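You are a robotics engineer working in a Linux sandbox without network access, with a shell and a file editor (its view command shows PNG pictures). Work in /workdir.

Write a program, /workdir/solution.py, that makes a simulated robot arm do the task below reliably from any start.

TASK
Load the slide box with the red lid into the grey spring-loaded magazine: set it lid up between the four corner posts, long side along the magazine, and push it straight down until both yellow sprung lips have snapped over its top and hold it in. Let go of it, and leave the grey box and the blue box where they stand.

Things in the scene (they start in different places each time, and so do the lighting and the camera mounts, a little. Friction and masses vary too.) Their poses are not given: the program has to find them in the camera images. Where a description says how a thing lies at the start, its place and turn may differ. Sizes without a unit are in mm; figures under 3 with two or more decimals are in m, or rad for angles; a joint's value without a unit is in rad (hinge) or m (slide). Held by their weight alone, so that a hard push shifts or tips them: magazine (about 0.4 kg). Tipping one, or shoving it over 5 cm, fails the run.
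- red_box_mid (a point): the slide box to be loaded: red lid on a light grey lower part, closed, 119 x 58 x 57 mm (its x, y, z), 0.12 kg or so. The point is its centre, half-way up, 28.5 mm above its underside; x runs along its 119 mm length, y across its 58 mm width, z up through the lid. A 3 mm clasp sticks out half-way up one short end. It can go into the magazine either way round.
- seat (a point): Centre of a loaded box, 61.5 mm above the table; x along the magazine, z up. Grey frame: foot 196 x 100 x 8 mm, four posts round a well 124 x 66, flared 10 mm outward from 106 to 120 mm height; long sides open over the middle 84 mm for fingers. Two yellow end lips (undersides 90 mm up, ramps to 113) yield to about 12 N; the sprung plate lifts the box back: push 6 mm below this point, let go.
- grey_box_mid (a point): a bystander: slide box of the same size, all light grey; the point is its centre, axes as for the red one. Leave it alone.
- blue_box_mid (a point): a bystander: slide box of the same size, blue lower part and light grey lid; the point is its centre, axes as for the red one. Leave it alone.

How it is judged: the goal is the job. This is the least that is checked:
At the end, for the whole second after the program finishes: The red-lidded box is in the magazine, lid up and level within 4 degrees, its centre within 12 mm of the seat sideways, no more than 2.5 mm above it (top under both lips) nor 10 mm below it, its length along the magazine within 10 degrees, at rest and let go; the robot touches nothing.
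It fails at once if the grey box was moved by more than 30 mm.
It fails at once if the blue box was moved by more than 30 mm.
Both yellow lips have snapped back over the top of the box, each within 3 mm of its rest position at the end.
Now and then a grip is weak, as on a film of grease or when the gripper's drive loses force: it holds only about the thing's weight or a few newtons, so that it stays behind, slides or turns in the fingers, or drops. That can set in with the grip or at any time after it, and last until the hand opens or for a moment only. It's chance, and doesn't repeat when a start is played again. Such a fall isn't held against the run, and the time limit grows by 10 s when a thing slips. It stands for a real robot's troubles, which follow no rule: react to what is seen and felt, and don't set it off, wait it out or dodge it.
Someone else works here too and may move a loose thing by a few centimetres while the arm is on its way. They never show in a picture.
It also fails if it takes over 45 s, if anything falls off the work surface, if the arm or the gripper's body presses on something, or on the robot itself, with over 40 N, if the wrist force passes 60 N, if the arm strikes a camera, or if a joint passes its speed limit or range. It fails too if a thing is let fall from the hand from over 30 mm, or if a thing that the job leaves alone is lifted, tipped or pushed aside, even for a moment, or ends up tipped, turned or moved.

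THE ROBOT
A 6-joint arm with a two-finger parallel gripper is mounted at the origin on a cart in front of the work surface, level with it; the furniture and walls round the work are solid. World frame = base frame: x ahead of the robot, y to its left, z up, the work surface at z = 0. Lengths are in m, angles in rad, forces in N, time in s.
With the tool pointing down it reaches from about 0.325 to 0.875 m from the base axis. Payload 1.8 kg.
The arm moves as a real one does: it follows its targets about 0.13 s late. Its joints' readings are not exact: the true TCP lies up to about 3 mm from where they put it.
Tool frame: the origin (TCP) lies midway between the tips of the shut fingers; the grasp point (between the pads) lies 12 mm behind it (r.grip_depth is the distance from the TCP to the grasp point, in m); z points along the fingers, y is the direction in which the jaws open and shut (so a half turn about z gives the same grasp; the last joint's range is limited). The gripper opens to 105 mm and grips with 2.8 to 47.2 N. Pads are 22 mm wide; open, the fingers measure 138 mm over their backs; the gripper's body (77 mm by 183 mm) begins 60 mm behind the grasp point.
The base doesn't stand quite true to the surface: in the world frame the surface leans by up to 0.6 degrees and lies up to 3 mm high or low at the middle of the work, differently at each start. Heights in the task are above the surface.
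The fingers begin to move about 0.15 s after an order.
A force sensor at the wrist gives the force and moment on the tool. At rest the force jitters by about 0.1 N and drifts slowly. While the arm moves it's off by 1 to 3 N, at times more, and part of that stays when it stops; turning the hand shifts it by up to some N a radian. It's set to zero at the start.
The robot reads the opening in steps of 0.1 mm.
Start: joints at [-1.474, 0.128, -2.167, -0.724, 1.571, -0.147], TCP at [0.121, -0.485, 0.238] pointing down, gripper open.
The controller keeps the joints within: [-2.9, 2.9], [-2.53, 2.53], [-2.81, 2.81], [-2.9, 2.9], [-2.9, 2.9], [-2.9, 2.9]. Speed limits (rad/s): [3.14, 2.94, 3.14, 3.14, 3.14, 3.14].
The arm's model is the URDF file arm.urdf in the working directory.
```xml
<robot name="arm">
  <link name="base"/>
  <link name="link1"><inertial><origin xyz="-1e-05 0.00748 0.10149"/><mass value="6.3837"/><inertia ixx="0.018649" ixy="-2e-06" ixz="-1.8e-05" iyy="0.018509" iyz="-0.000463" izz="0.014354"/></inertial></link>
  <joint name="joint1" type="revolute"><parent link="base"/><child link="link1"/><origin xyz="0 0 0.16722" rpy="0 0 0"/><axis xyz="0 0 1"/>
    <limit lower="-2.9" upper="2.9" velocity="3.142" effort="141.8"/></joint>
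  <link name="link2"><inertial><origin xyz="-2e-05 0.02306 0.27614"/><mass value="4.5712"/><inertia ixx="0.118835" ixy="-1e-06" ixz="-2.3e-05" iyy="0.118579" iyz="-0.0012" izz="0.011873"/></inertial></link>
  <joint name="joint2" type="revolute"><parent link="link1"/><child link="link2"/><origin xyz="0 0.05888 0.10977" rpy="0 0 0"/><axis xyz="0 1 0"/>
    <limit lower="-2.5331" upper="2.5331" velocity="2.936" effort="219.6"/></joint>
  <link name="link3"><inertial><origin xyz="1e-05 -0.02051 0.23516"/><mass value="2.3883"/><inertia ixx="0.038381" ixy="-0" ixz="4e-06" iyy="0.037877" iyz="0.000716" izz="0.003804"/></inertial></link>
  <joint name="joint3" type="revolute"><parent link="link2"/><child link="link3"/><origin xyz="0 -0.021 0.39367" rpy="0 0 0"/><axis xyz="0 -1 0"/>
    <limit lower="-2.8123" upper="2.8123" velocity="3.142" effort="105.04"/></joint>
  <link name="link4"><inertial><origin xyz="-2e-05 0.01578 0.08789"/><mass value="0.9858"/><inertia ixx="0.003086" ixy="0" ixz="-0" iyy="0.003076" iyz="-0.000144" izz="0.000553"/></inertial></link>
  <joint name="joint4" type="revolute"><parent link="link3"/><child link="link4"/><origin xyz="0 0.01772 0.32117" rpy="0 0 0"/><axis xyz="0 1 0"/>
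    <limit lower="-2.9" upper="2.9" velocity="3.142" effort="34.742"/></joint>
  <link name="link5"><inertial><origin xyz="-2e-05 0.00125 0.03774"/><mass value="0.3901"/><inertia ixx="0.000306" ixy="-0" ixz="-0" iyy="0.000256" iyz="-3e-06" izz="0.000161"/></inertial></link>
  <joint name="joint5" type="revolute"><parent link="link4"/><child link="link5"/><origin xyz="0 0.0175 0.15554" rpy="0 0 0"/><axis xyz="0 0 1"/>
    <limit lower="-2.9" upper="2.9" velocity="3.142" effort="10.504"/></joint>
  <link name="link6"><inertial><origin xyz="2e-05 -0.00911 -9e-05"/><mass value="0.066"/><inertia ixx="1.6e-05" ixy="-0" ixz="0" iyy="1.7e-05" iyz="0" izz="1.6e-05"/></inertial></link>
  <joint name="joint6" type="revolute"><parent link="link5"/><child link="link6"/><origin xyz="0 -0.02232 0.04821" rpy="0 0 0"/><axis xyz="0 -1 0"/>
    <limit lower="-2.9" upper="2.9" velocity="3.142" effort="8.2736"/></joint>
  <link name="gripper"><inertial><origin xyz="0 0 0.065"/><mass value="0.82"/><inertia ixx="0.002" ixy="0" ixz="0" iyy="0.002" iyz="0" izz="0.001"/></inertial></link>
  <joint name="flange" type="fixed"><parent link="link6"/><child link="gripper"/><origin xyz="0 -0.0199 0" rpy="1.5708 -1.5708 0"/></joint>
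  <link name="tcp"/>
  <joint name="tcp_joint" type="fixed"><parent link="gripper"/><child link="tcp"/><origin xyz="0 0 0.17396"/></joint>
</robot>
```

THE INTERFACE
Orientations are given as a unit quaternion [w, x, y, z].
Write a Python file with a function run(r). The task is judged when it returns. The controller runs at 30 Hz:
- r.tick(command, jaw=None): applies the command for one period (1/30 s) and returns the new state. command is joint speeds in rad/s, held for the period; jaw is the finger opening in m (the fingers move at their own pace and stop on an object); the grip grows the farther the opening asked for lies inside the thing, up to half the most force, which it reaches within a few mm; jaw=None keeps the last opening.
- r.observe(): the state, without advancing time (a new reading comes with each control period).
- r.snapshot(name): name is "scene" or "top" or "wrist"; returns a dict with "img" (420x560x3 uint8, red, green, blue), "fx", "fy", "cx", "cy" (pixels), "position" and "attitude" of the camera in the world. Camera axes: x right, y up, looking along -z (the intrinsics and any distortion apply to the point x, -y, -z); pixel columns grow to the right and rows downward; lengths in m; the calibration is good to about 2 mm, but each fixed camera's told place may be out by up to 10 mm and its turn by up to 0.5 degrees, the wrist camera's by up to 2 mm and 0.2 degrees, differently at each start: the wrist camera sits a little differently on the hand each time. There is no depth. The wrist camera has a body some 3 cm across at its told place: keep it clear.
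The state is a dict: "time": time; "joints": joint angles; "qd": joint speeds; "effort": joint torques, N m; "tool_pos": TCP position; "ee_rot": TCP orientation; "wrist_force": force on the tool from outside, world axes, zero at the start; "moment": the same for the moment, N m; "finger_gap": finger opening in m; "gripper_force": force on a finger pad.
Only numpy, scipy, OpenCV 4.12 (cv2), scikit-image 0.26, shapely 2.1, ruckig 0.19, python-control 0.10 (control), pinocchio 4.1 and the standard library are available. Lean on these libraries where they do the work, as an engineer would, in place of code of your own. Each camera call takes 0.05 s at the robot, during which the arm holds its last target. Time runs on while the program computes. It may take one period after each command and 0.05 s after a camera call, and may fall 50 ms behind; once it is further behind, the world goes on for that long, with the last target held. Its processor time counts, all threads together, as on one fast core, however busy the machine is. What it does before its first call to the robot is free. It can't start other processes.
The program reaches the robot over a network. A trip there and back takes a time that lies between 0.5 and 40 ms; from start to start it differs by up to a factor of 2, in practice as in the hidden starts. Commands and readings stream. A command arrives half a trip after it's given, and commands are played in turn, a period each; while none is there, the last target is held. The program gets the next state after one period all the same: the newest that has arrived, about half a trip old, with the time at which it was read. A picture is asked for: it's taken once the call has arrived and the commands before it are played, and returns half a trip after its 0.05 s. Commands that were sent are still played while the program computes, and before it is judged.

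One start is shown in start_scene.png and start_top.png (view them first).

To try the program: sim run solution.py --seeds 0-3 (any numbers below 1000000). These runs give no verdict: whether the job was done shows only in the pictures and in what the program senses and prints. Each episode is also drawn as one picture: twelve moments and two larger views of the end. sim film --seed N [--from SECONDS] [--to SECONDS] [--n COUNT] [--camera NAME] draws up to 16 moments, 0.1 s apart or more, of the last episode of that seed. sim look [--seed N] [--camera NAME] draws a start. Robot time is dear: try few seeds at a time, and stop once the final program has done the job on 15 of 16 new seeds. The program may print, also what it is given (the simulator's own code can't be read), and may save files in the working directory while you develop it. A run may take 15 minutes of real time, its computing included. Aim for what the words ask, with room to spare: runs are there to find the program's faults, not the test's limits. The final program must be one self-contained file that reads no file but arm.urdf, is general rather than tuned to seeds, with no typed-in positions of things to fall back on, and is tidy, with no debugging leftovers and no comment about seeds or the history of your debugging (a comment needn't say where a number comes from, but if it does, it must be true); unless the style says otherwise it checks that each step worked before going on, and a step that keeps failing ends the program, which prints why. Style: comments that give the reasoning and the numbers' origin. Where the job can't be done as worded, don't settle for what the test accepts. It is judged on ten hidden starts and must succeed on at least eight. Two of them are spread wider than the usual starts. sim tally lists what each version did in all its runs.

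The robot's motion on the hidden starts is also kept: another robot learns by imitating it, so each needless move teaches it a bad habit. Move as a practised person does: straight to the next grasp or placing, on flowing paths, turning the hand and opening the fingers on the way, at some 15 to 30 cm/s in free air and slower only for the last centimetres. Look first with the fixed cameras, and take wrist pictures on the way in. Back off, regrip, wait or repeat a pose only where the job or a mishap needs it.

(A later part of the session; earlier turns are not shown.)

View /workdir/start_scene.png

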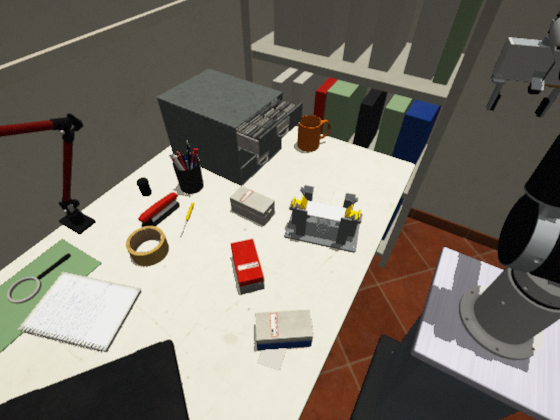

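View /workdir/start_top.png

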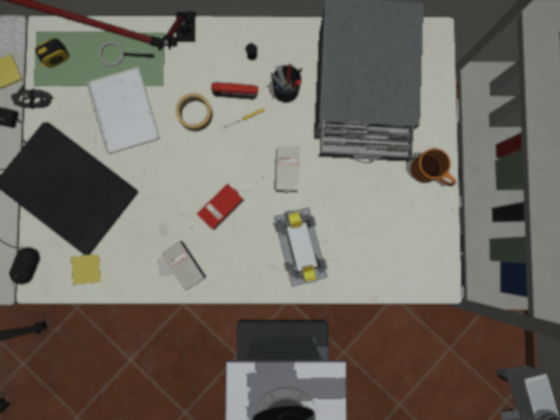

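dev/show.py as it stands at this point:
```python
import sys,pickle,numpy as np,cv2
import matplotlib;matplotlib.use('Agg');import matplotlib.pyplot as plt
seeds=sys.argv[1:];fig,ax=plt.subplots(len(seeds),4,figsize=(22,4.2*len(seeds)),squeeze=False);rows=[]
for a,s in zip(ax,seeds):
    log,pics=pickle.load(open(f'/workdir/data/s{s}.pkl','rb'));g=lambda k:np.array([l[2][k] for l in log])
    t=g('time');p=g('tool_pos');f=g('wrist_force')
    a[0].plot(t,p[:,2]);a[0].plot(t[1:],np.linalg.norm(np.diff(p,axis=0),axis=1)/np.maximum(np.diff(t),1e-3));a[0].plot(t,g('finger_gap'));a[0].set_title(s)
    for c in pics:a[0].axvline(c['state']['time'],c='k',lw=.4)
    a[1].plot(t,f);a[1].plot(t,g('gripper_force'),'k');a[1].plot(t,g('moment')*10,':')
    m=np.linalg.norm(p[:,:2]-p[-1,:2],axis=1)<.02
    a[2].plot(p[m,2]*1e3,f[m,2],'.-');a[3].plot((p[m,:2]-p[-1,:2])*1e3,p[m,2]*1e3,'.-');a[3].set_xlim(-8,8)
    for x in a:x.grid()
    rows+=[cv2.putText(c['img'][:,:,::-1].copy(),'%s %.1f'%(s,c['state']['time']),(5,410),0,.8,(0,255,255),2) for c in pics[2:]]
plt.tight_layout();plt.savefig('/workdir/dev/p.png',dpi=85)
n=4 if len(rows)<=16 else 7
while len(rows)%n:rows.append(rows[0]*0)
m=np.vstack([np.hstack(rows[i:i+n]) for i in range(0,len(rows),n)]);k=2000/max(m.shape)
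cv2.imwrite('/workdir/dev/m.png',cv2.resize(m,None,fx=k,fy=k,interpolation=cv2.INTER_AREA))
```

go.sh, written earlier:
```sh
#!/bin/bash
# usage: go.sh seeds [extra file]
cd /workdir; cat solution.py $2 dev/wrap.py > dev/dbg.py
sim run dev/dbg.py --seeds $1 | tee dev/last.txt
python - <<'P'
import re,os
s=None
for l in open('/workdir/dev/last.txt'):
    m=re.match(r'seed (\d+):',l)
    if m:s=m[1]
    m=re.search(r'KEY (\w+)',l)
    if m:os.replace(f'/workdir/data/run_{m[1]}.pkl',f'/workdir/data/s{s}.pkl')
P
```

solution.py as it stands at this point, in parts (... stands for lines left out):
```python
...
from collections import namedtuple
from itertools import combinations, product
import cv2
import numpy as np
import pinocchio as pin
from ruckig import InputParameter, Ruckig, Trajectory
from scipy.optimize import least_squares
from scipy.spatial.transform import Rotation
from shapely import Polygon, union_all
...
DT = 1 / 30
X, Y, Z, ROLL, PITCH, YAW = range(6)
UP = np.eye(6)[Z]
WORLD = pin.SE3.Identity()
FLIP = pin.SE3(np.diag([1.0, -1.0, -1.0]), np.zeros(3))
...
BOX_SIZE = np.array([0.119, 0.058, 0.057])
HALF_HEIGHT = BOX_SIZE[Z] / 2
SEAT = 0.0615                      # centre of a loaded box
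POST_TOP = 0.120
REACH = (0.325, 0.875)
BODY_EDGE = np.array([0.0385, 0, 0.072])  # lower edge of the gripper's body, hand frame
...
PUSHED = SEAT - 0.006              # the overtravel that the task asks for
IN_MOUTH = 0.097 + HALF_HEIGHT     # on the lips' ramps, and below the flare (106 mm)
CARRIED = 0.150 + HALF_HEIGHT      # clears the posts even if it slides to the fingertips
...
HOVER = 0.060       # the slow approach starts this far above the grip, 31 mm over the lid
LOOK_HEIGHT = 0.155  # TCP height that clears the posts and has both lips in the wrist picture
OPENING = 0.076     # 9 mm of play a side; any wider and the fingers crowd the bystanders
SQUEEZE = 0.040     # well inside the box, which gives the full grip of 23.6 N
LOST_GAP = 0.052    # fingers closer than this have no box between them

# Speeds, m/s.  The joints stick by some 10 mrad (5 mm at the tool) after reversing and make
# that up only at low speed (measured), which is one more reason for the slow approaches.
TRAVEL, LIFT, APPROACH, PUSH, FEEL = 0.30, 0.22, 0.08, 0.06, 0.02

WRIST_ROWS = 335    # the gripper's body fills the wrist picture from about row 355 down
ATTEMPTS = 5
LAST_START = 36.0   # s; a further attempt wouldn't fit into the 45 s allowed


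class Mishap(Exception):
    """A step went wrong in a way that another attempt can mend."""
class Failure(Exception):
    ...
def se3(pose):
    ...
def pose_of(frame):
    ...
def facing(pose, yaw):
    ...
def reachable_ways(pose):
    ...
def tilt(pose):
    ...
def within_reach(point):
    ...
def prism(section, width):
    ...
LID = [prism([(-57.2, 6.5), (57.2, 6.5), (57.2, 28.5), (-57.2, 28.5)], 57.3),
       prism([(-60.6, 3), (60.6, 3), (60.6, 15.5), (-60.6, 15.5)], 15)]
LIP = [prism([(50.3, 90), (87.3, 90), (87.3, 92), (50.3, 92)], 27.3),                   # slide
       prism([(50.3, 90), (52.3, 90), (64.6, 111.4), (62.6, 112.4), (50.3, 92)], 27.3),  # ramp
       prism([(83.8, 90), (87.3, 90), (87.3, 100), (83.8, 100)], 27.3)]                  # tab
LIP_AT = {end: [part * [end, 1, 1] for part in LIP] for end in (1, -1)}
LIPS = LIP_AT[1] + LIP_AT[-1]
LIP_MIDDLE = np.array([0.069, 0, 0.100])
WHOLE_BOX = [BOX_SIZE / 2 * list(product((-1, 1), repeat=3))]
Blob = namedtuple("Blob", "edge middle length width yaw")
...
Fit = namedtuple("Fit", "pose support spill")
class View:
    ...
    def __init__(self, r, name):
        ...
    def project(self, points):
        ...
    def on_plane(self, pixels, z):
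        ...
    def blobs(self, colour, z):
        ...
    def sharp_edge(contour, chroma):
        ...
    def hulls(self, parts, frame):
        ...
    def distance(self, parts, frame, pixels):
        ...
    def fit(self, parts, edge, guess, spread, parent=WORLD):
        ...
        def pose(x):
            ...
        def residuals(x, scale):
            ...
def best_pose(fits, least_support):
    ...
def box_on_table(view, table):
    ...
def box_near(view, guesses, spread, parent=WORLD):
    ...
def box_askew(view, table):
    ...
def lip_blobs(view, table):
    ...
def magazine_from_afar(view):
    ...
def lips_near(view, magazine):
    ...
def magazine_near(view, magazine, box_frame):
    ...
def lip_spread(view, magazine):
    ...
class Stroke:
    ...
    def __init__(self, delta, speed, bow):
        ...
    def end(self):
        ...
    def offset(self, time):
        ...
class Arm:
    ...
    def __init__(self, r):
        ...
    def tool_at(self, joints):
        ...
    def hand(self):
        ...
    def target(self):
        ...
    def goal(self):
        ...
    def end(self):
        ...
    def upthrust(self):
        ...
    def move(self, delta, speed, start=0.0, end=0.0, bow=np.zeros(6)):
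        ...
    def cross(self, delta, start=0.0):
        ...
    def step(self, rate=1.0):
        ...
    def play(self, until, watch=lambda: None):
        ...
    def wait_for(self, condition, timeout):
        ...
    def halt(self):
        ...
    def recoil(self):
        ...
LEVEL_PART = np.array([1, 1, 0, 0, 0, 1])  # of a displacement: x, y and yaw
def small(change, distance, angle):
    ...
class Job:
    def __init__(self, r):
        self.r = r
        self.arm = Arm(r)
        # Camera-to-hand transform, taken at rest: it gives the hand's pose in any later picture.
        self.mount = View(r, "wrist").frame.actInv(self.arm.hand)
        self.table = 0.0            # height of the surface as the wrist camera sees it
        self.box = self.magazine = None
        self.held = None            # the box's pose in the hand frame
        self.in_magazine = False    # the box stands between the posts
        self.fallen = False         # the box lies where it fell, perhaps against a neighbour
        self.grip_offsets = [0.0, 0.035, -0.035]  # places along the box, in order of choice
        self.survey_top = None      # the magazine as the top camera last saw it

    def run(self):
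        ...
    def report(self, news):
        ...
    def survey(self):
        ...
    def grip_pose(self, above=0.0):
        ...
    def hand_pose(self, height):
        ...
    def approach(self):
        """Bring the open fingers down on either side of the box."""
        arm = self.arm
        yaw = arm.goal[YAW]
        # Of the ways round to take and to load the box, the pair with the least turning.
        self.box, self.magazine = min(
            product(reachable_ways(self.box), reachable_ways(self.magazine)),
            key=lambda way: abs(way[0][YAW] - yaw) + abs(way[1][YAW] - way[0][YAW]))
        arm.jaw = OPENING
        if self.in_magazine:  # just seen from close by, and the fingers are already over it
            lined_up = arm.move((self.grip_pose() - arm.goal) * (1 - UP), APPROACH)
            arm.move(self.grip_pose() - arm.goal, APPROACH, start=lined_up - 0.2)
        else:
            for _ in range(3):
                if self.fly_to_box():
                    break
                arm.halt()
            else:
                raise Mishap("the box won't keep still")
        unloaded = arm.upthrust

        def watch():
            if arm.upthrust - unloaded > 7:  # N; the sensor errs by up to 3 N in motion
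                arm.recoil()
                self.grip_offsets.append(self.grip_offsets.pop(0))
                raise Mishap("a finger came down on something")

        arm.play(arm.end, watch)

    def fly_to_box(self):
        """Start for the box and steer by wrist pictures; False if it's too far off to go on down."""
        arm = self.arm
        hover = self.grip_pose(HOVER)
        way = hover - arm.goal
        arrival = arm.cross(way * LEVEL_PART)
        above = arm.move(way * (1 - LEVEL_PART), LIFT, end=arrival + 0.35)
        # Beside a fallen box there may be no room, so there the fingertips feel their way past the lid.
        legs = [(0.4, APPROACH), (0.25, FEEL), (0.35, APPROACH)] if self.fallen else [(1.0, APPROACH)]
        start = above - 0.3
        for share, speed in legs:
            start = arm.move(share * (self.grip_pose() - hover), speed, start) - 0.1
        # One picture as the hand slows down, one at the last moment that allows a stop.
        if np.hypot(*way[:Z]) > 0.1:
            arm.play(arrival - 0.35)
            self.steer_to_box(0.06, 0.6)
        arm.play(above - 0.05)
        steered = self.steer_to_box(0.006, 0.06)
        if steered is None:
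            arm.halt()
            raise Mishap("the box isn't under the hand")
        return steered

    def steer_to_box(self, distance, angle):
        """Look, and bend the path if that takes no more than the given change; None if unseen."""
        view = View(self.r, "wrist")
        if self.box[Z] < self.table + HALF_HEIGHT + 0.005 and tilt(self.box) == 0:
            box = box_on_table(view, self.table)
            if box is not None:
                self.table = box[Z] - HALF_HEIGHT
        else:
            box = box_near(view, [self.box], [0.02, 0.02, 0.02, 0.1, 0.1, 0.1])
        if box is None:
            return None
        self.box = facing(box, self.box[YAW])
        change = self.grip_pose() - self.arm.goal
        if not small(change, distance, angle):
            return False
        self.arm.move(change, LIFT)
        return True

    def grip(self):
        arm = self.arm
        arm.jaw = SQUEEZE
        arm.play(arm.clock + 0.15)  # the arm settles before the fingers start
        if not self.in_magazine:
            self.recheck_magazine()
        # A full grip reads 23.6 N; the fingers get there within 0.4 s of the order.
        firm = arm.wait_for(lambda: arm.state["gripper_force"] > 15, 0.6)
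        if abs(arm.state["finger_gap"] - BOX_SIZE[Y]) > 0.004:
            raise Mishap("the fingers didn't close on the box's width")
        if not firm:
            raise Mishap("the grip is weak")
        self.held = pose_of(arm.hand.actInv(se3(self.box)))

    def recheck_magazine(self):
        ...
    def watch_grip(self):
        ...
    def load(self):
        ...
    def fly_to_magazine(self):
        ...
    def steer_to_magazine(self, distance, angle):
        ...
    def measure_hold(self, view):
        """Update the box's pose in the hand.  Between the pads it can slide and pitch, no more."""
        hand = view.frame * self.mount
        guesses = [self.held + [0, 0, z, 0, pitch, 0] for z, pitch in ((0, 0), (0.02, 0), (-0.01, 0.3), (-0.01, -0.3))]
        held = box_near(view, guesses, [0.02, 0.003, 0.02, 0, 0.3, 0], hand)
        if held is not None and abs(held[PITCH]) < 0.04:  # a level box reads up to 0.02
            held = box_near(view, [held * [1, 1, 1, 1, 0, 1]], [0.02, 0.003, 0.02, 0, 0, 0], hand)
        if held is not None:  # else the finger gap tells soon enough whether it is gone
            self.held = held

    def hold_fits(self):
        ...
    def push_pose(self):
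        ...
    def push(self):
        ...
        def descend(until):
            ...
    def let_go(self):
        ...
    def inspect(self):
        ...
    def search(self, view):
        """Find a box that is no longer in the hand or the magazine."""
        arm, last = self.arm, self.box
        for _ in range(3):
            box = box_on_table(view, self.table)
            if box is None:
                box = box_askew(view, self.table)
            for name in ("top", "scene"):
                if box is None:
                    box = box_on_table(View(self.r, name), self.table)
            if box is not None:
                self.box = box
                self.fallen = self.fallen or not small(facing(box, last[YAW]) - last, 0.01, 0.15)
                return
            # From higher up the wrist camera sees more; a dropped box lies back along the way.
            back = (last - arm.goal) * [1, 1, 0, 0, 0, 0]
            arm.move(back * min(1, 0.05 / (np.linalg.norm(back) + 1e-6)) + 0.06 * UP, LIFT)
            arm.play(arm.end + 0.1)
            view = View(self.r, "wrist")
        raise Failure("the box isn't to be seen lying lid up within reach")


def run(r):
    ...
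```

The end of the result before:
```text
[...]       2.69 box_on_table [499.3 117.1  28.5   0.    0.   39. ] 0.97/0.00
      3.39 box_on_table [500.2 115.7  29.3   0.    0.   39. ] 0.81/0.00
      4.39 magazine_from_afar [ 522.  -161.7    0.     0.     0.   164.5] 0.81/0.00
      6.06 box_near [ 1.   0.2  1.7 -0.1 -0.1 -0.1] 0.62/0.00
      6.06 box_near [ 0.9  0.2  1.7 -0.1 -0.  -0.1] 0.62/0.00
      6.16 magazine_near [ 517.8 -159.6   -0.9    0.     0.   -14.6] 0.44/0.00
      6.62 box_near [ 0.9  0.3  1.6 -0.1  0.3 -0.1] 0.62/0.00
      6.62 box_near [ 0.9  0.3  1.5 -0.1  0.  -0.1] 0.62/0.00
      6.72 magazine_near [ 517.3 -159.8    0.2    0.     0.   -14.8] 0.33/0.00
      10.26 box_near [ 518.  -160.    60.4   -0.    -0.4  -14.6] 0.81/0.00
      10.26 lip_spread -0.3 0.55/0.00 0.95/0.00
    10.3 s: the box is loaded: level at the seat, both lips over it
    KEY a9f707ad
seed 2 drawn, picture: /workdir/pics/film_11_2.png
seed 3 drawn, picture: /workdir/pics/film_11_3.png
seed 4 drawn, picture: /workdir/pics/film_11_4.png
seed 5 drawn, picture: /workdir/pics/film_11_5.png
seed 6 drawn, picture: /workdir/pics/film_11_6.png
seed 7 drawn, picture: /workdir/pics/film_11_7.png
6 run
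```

```bash
cd /workdir; python dev/show.py 2 3 5 6; python -c "
import pickle,numpy as np
for s in range(8):
  log,pics=pickle.load(open(f'data/s{s}.pkl','rb'));w=[p for p in pics if p['name']=='wrist'][-1]['img'].astype(float).mean(2)
  g=np.abs(np.diff(w[:,230:370],axis=0)).mean(1);print(s,320+np.argmax(g[320:390]))
"
```

View /workdir/dev/m.png

View /workdir/dev/p.png

```text
0 356
1 354
2 356
3 352
4 343
5 342
6 355
7 351
```

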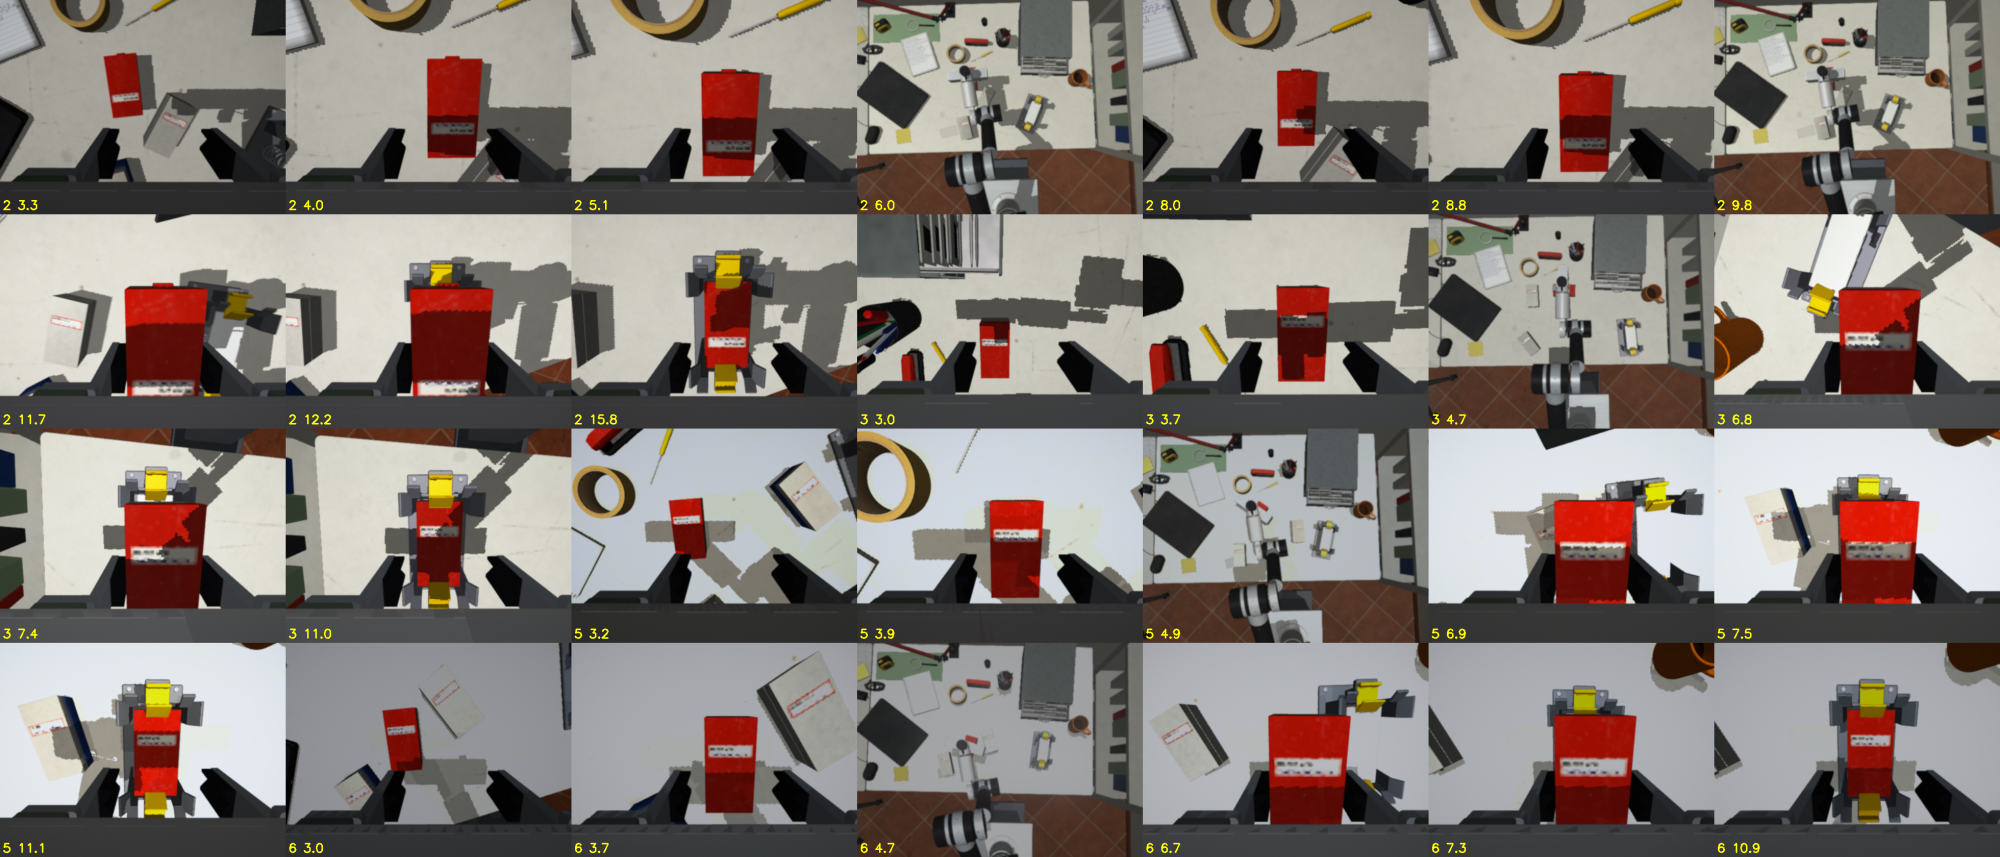

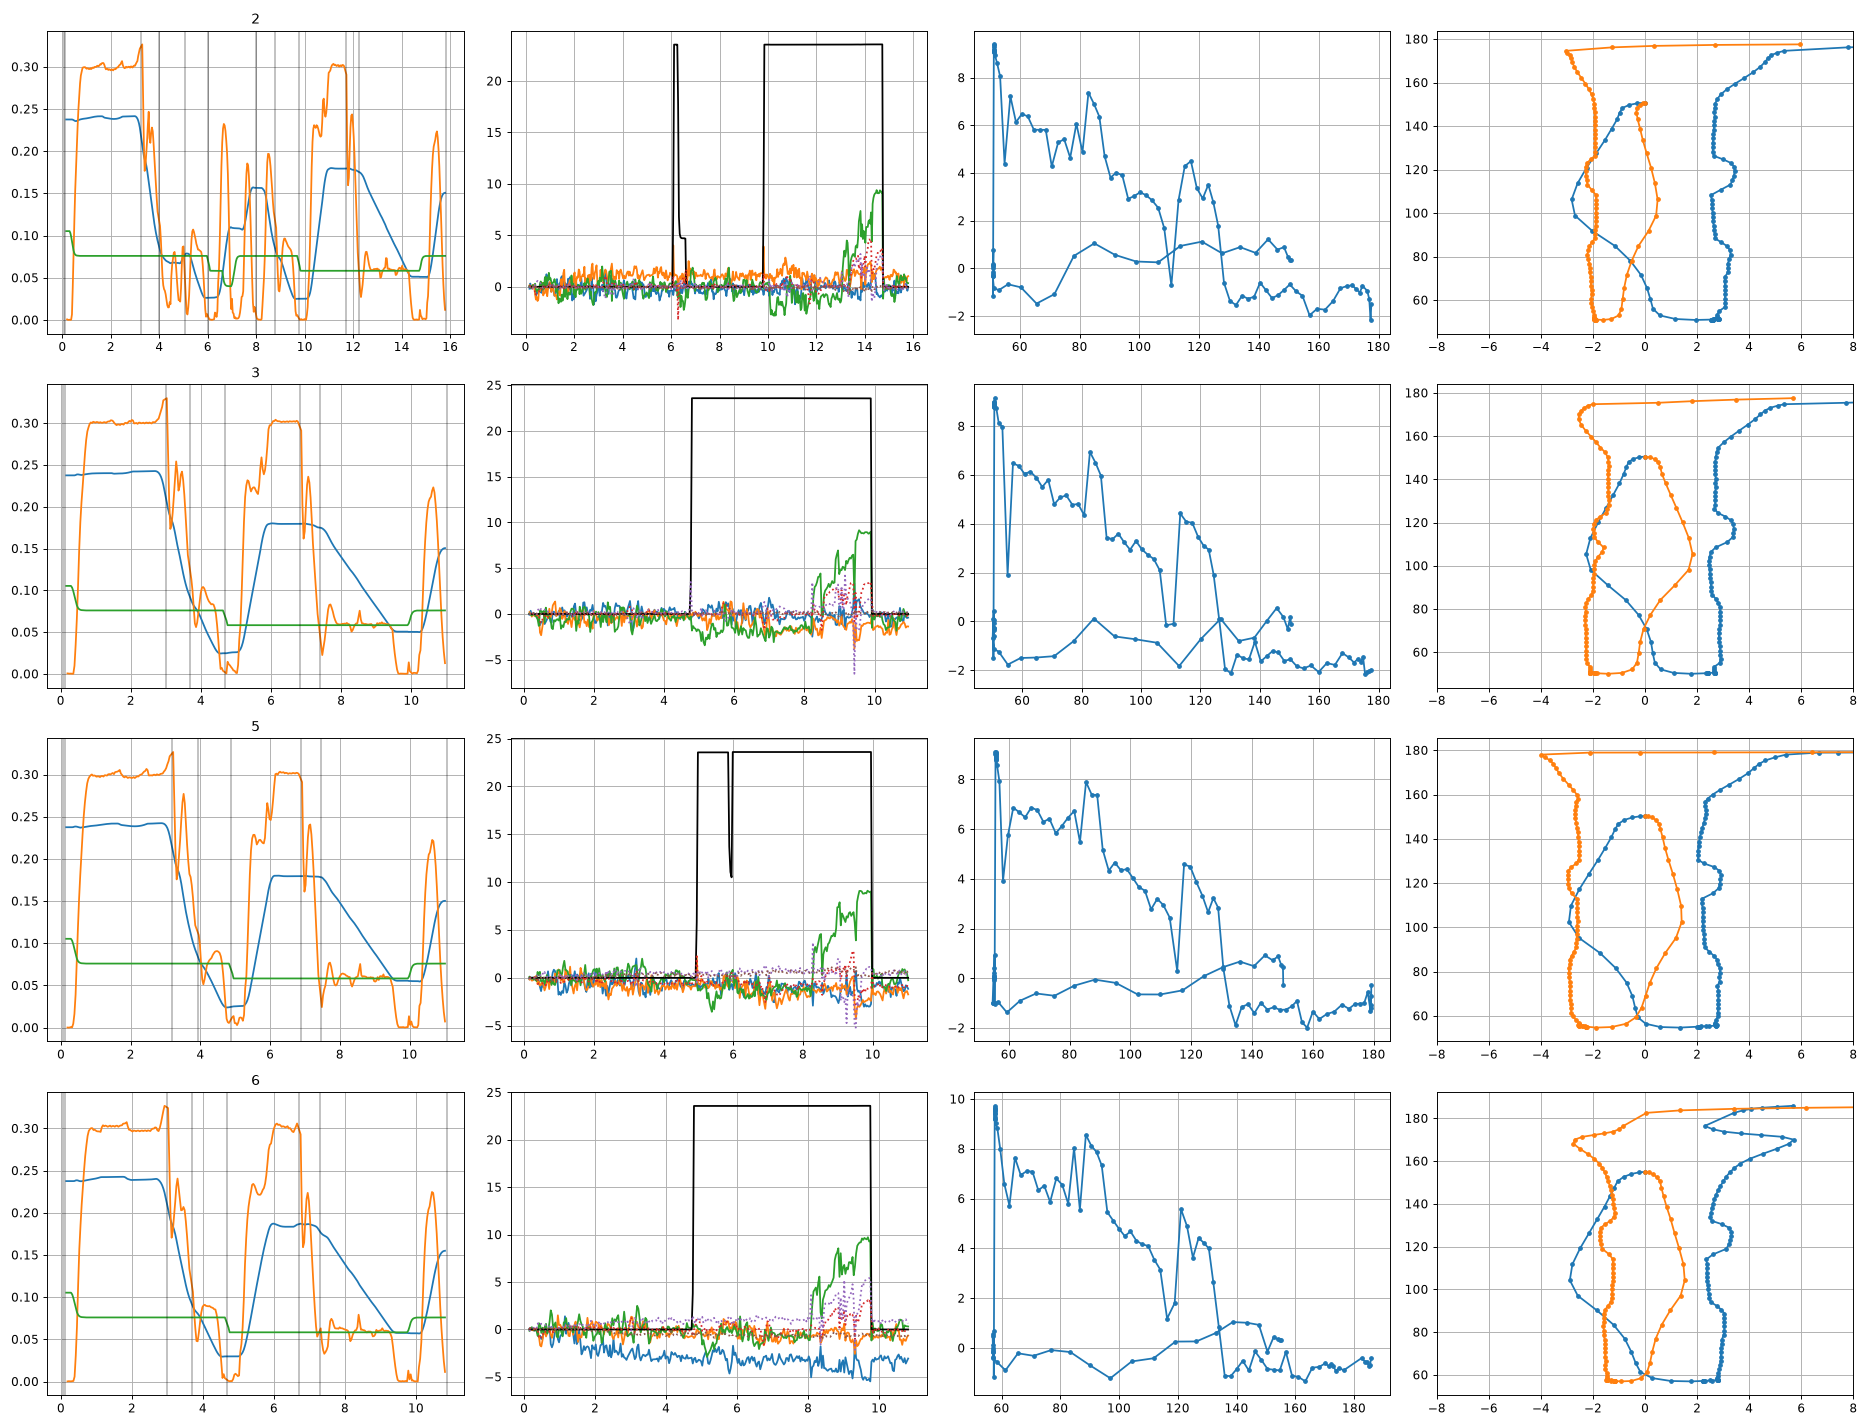

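```bash
cd /workdir; python - <<'E'
s=open('solution.py').read()
def rep(a,b):
    global s
    assert s.count(a)==1,a
    s=s.replace(a,b)
a=s.index("        if self.in_magazine:  # just seen");b=s.index("    def grip(self):")
s=s[:a]+'''        if self.in_magazine:  # just seen from close by, and the fingers are already over it
            lined_up = arm.move((self.grip_pose() - arm.goal) * (1 - UP), APPROACH)
            arm.move(self.grip_pose() - arm.goal, APPROACH, start=lined_up - 0.2)
        else:
            self.fly_to_box()
        unloaded = arm.upthrust

        def watch():
            if arm.upthrust - unloaded > 7:  # N; the sensor errs by up to 3 N in motion
                arm.recoil()
                self.grip_offsets.append(self.grip_offsets.pop(0))
                raise Mishap("a finger came down on something")

        arm.play(arm.end, watch)

    def fly_to_box(self):
        """Go over the box, steering by wrist pictures, and start the fingers on their way down."""
        arm = self.arm
        way = self.grip_pose(HOVER) - arm.goal
        arrival = arm.cross(way * LEVEL_PART)
        above = arm.move(way * (1 - LEVEL_PART), LIFT, end=arrival + 0.35)
        self.plan_descent(above - 0.3)
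        # One picture as the hand slows down, one at the last moment that allows a stop.
        if np.hypot(*way[:Z]) > 0.1:
            arm.play(arrival - 0.35)
            if self.sight_box():
                arm.move(self.grip_pose() - arm.goal, LIFT)
        arm.play(above - 0.05)
        for _ in range(3):
            if not self.sight_box():
                break
            change = self.grip_pose() - arm.goal
            if small(change, 0.006, 0.06):  # within the fingers' play
                arm.move(change, LIFT)
                return
            # It has been moved: stop short of the lid, shift over and look once more.
            arm.halt()
            arm.play(arm.move((self.grip_pose() - arm.goal) * (1 - UP), LIFT))
            self.plan_descent(arm.clock)
        arm.halt()
        raise Mishap("the box isn't under the hand")

    def plan_descent(self, start):
        # Beside a fallen box there may be no room, so there the fingertips feel their way
        # past the level of the lid.
        way = self.grip_pose() - self.arm.goal
        legs = [(0.4, APPROACH), (0.25, FEEL), (0.35, APPROACH)] if self.fallen else [(1.0, APPROACH)]
        for share, speed in legs:
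            start = self.arm.move(share * way, speed, start) - 0.1

    def sight_box(self):
        """Update the box's pose from a wrist picture; False if it isn't seen near where it was."""
        view = View(self.r, "wrist")
        if self.askew:
            box = box_near(view, [self.box], [0.02, 0.02, 0.02, 0.1, 0.1, 0.1])
        else:
            box = box_on_table(view, self.table)
        if box is None or np.hypot(*(box - self.box)[:Z]) > 0.1:
            return False
        self.box = facing(box, self.box[YAW])
        if not self.askew:
            self.table = box[Z] - HALF_HEIGHT
        return True

'''+s[b:]
rep('''        self.grip_offsets = [0.0''','''        self.askew = False          # ... and not flat on the table
        self.grip_offsets = [0.0''')
rep('''            if box is None:
                box = box_askew(view, self.table)
''','''            self.askew = False
            if box is None:
                box = box_askew(view, self.table)
                self.askew = box is not None
''')
rep("abs(held[PITCH]) < 0.04:  # a level box reads up to 0.02","abs(held[PITCH]) < 0.06:  # a level box reads up to 0.04")
rep("from about row 355 down","from about row 340 down")
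open('solution.py','w').write(s)
E
cat > dev/med_drop.py <<'E'

_M={}
def _meddle(w,jaw):
    if not w.log: return jaw
    s=w.log[-1][2]
    if 't0' not in _M and s['gripper_force']>15:_M['t0']=s['time']
    if 't0' in _M and DELAY<s['time']-_M['t0']<DELAY+0.25 and jaw==SQUEEZE: return 0.061
    return jaw
E
(cat dev/med_drop.py; echo DELAY=1.0) > dev/x.py; dev/go.sh 12 dev/x.py
(cat dev/med_drop.py; echo DELAY=1.45) > dev/x.py; dev/go.sh 13 dev/x.py
cat > dev/x.py <<'E'

_M={}
def _meddle(w,jaw):
    if not w.log: return jaw
    s=w.log[-1][2]
    if 't0' not in _M and s['gripper_force']>15:_M['t0']=s['time']
    if 't0' in _M and jaw!=SQUEEZE:_M['done']=1
    if 't0' in _M and 'done' not in _M and s['time']-_M['t0']>2.9: return 0.0582
    return jaw
E
dev/go.sh 8 dev/x.py; python dev/show.py 12 13 8
```

View /workdir/dev/m.png

```text
seed 12: ran (12.72 s)
  peaks (forces smoothed over 0.04 s; joint_speed as a share of its limit): {'wrist_N': 2.87, 'joint_speed': 0.36}
  printed:
      0.00 box_on_table [558.4 329.3  28.5   0.    0.  118.7] 0.80/0.00
      0.00 magazine_from_afar [559.6 -48.6   0.    0.    0.  161.3] 0.80/0.00
      3.39 box_on_table [552.4 323.7  25.6   0.    0.  119.2] 0.89/0.00
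      4.12 box_on_table [553.8 322.2  27.4   0.    0.  119.1] 0.93/0.00
      5.09 magazine_from_afar [559.5 -48.6   0.    0.    0.  161.3] 0.80/0.00
    7.0 s: the box slipped out of the fingers
      8.06 box_on_table None 
      8.06 box_askew None 
      8.06 box_on_table None 
      8.06 box_on_table None 
      9.15 box_on_table None 
      9.15 box_askew None 
      9.15 box_on_table None 
      9.15 box_on_table None 
      10.24 box_on_table None 
      10.24 box_askew None 
      10.24 box_on_table None 
      10.24 box_on_table None 
    Stopped: the box isn't to be seen lying lid up within reach.
    KEY 8817fd60
seed 12 drawn, picture: /workdir/pics/film_12_12.png
1 run
seed 13: stopped at 14.98 s: the force at the wrist passed 60 N (14.98 s, 0.05 s of it while the program computed)
  peaks (forces smoothed over 0.04 s; joint_speed as a share of its limit): {'wrist_N': 66.23, 'joint_speed': 0.39}; upsets: ['red_box was moved 32 mm at 3.0 s']
  printed:
      0.00 box_on_table [560.3 272.2  28.5   0.    0.   52. ] 0.74/0.00
      0.00 magazine_from_afar [559.5 -46.1   0.    0.    0.  166.1] 0.79/0.00
      3.23 box_on_table [531.9 239.   29.1   0.    0.   52.6] 0.92/0.00
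      3.96 box_on_table [532.2 237.9  28.7   0.    0.   52.5] 0.74/0.00
      4.92 magazine_from_afar [559.5 -46.1   0.    0.    0.  166.2] 0.77/0.00
      6.62 box_near [ 1.2 -1.5  1.6 -0.1 -0.   0. ] 0.57/0.00
      6.62 box_near [ 1.2 -1.5  1.6 -0.1 -0.   0. ] 0.57/0.00
      6.72 magazine_near [550.9 -52.3  -1.6   0.    0.  -12.5] 0.44/0.00
    7.2 s: the box slipped out of the fingers
      8.35 box_near [540.9  18.4  35.3  -1.5  -6.1 -38.5] 0.64/0.00
      8.35 box_on_table [539.8  20.2  34.4   0.    0.  141.7] 0.60/0.00
      9.62 box_on_table [539.5  20.1  35.2   0.    0.  141.5] 0.71/0.00
    10.2 s: a finger came down on something
      11.12 box_on_table [534.8  27.   33.6   0.    0.  142.6] 0.84/0.00
      12.05 box_on_table [536.1  26.1  36.9   0.    0.  142.3] 0.56/0.00
    12.8 s: a finger came down on something
      13.82 box_near [531.8  27.1  34.8  -4.4  -3.4 -35.7] 0.07/0.07 0.92/0.00
      13.82 box_on_table [532.3  29.2  34.4   0.    0.  144.1] 0.84/0.00
    KEY 597ab44c
seed 13 drawn, picture: /workdir/pics/film_13_13.png
1 run
seed 8: ran (13.11 s)
  peaks (forces smoothed over 0.04 s; joint_speed as a share of its limit): {'wrist_N': 8.88, 'joint_speed': 0.62}; upsets: ['red_box was moved 16 mm at 3.3 s']
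  printed:
      0.00 box_on_table [530.8 233.8  28.5   0.    0.   95. ] 0.87/0.00
      0.00 magazine_from_afar [ 470.5  -67.4    0.     0.     0.  -163.5] 0.80/0.00
      3.06 box_on_table [527.8 242.1  23.7   0.    0.   96. ] 0.93/0.00
      3.79 box_on_table [537.7 252.5  26.2   0.    0.   96. ] 0.73/0.00
      4.50 box_on_table [538.1 252.2  26.9   0.    0.   96.1] 0.70/0.00
      5.50 magazine_from_afar [ 470.6  -67.4    0.     0.     0.  -163.6] 0.80/0.00
      7.53 box_near [ 1.   0.4  1.3 -0.   0.7 -0. ] 0.57/0.00
      7.53 box_near [ 1.1  0.5  1.  -0.   0.  -0. ] 0.58/0.00
      7.63 magazine_near [468.9 -62.3  -0.4   0.    0.   17. ] 0.37/0.00
      8.10 box_near [ 1.   0.5  1.3 -0.   0.8 -0. ] 0.58/0.00
      8.10 box_near [ 1.1  0.5  1.  -0.   0.  -0. ] 0.58/0.00
      8.20 magazine_near [468.9 -61.4   1.4   0.    0.   17.1] 0.28/0.00
      11.73 box_near [470.2 -61.7  60.6  -0.3  -0.3  17. ] 0.82/0.00
      11.73 lip_spread -0.4 0.49/0.00 0.93/0.00
    11.7 s: the box is loaded: level at the seat, both lips over it
    KEY fe74186d
seed 8 drawn, picture: /workdir/pics/film_14_8.png
1 run
```

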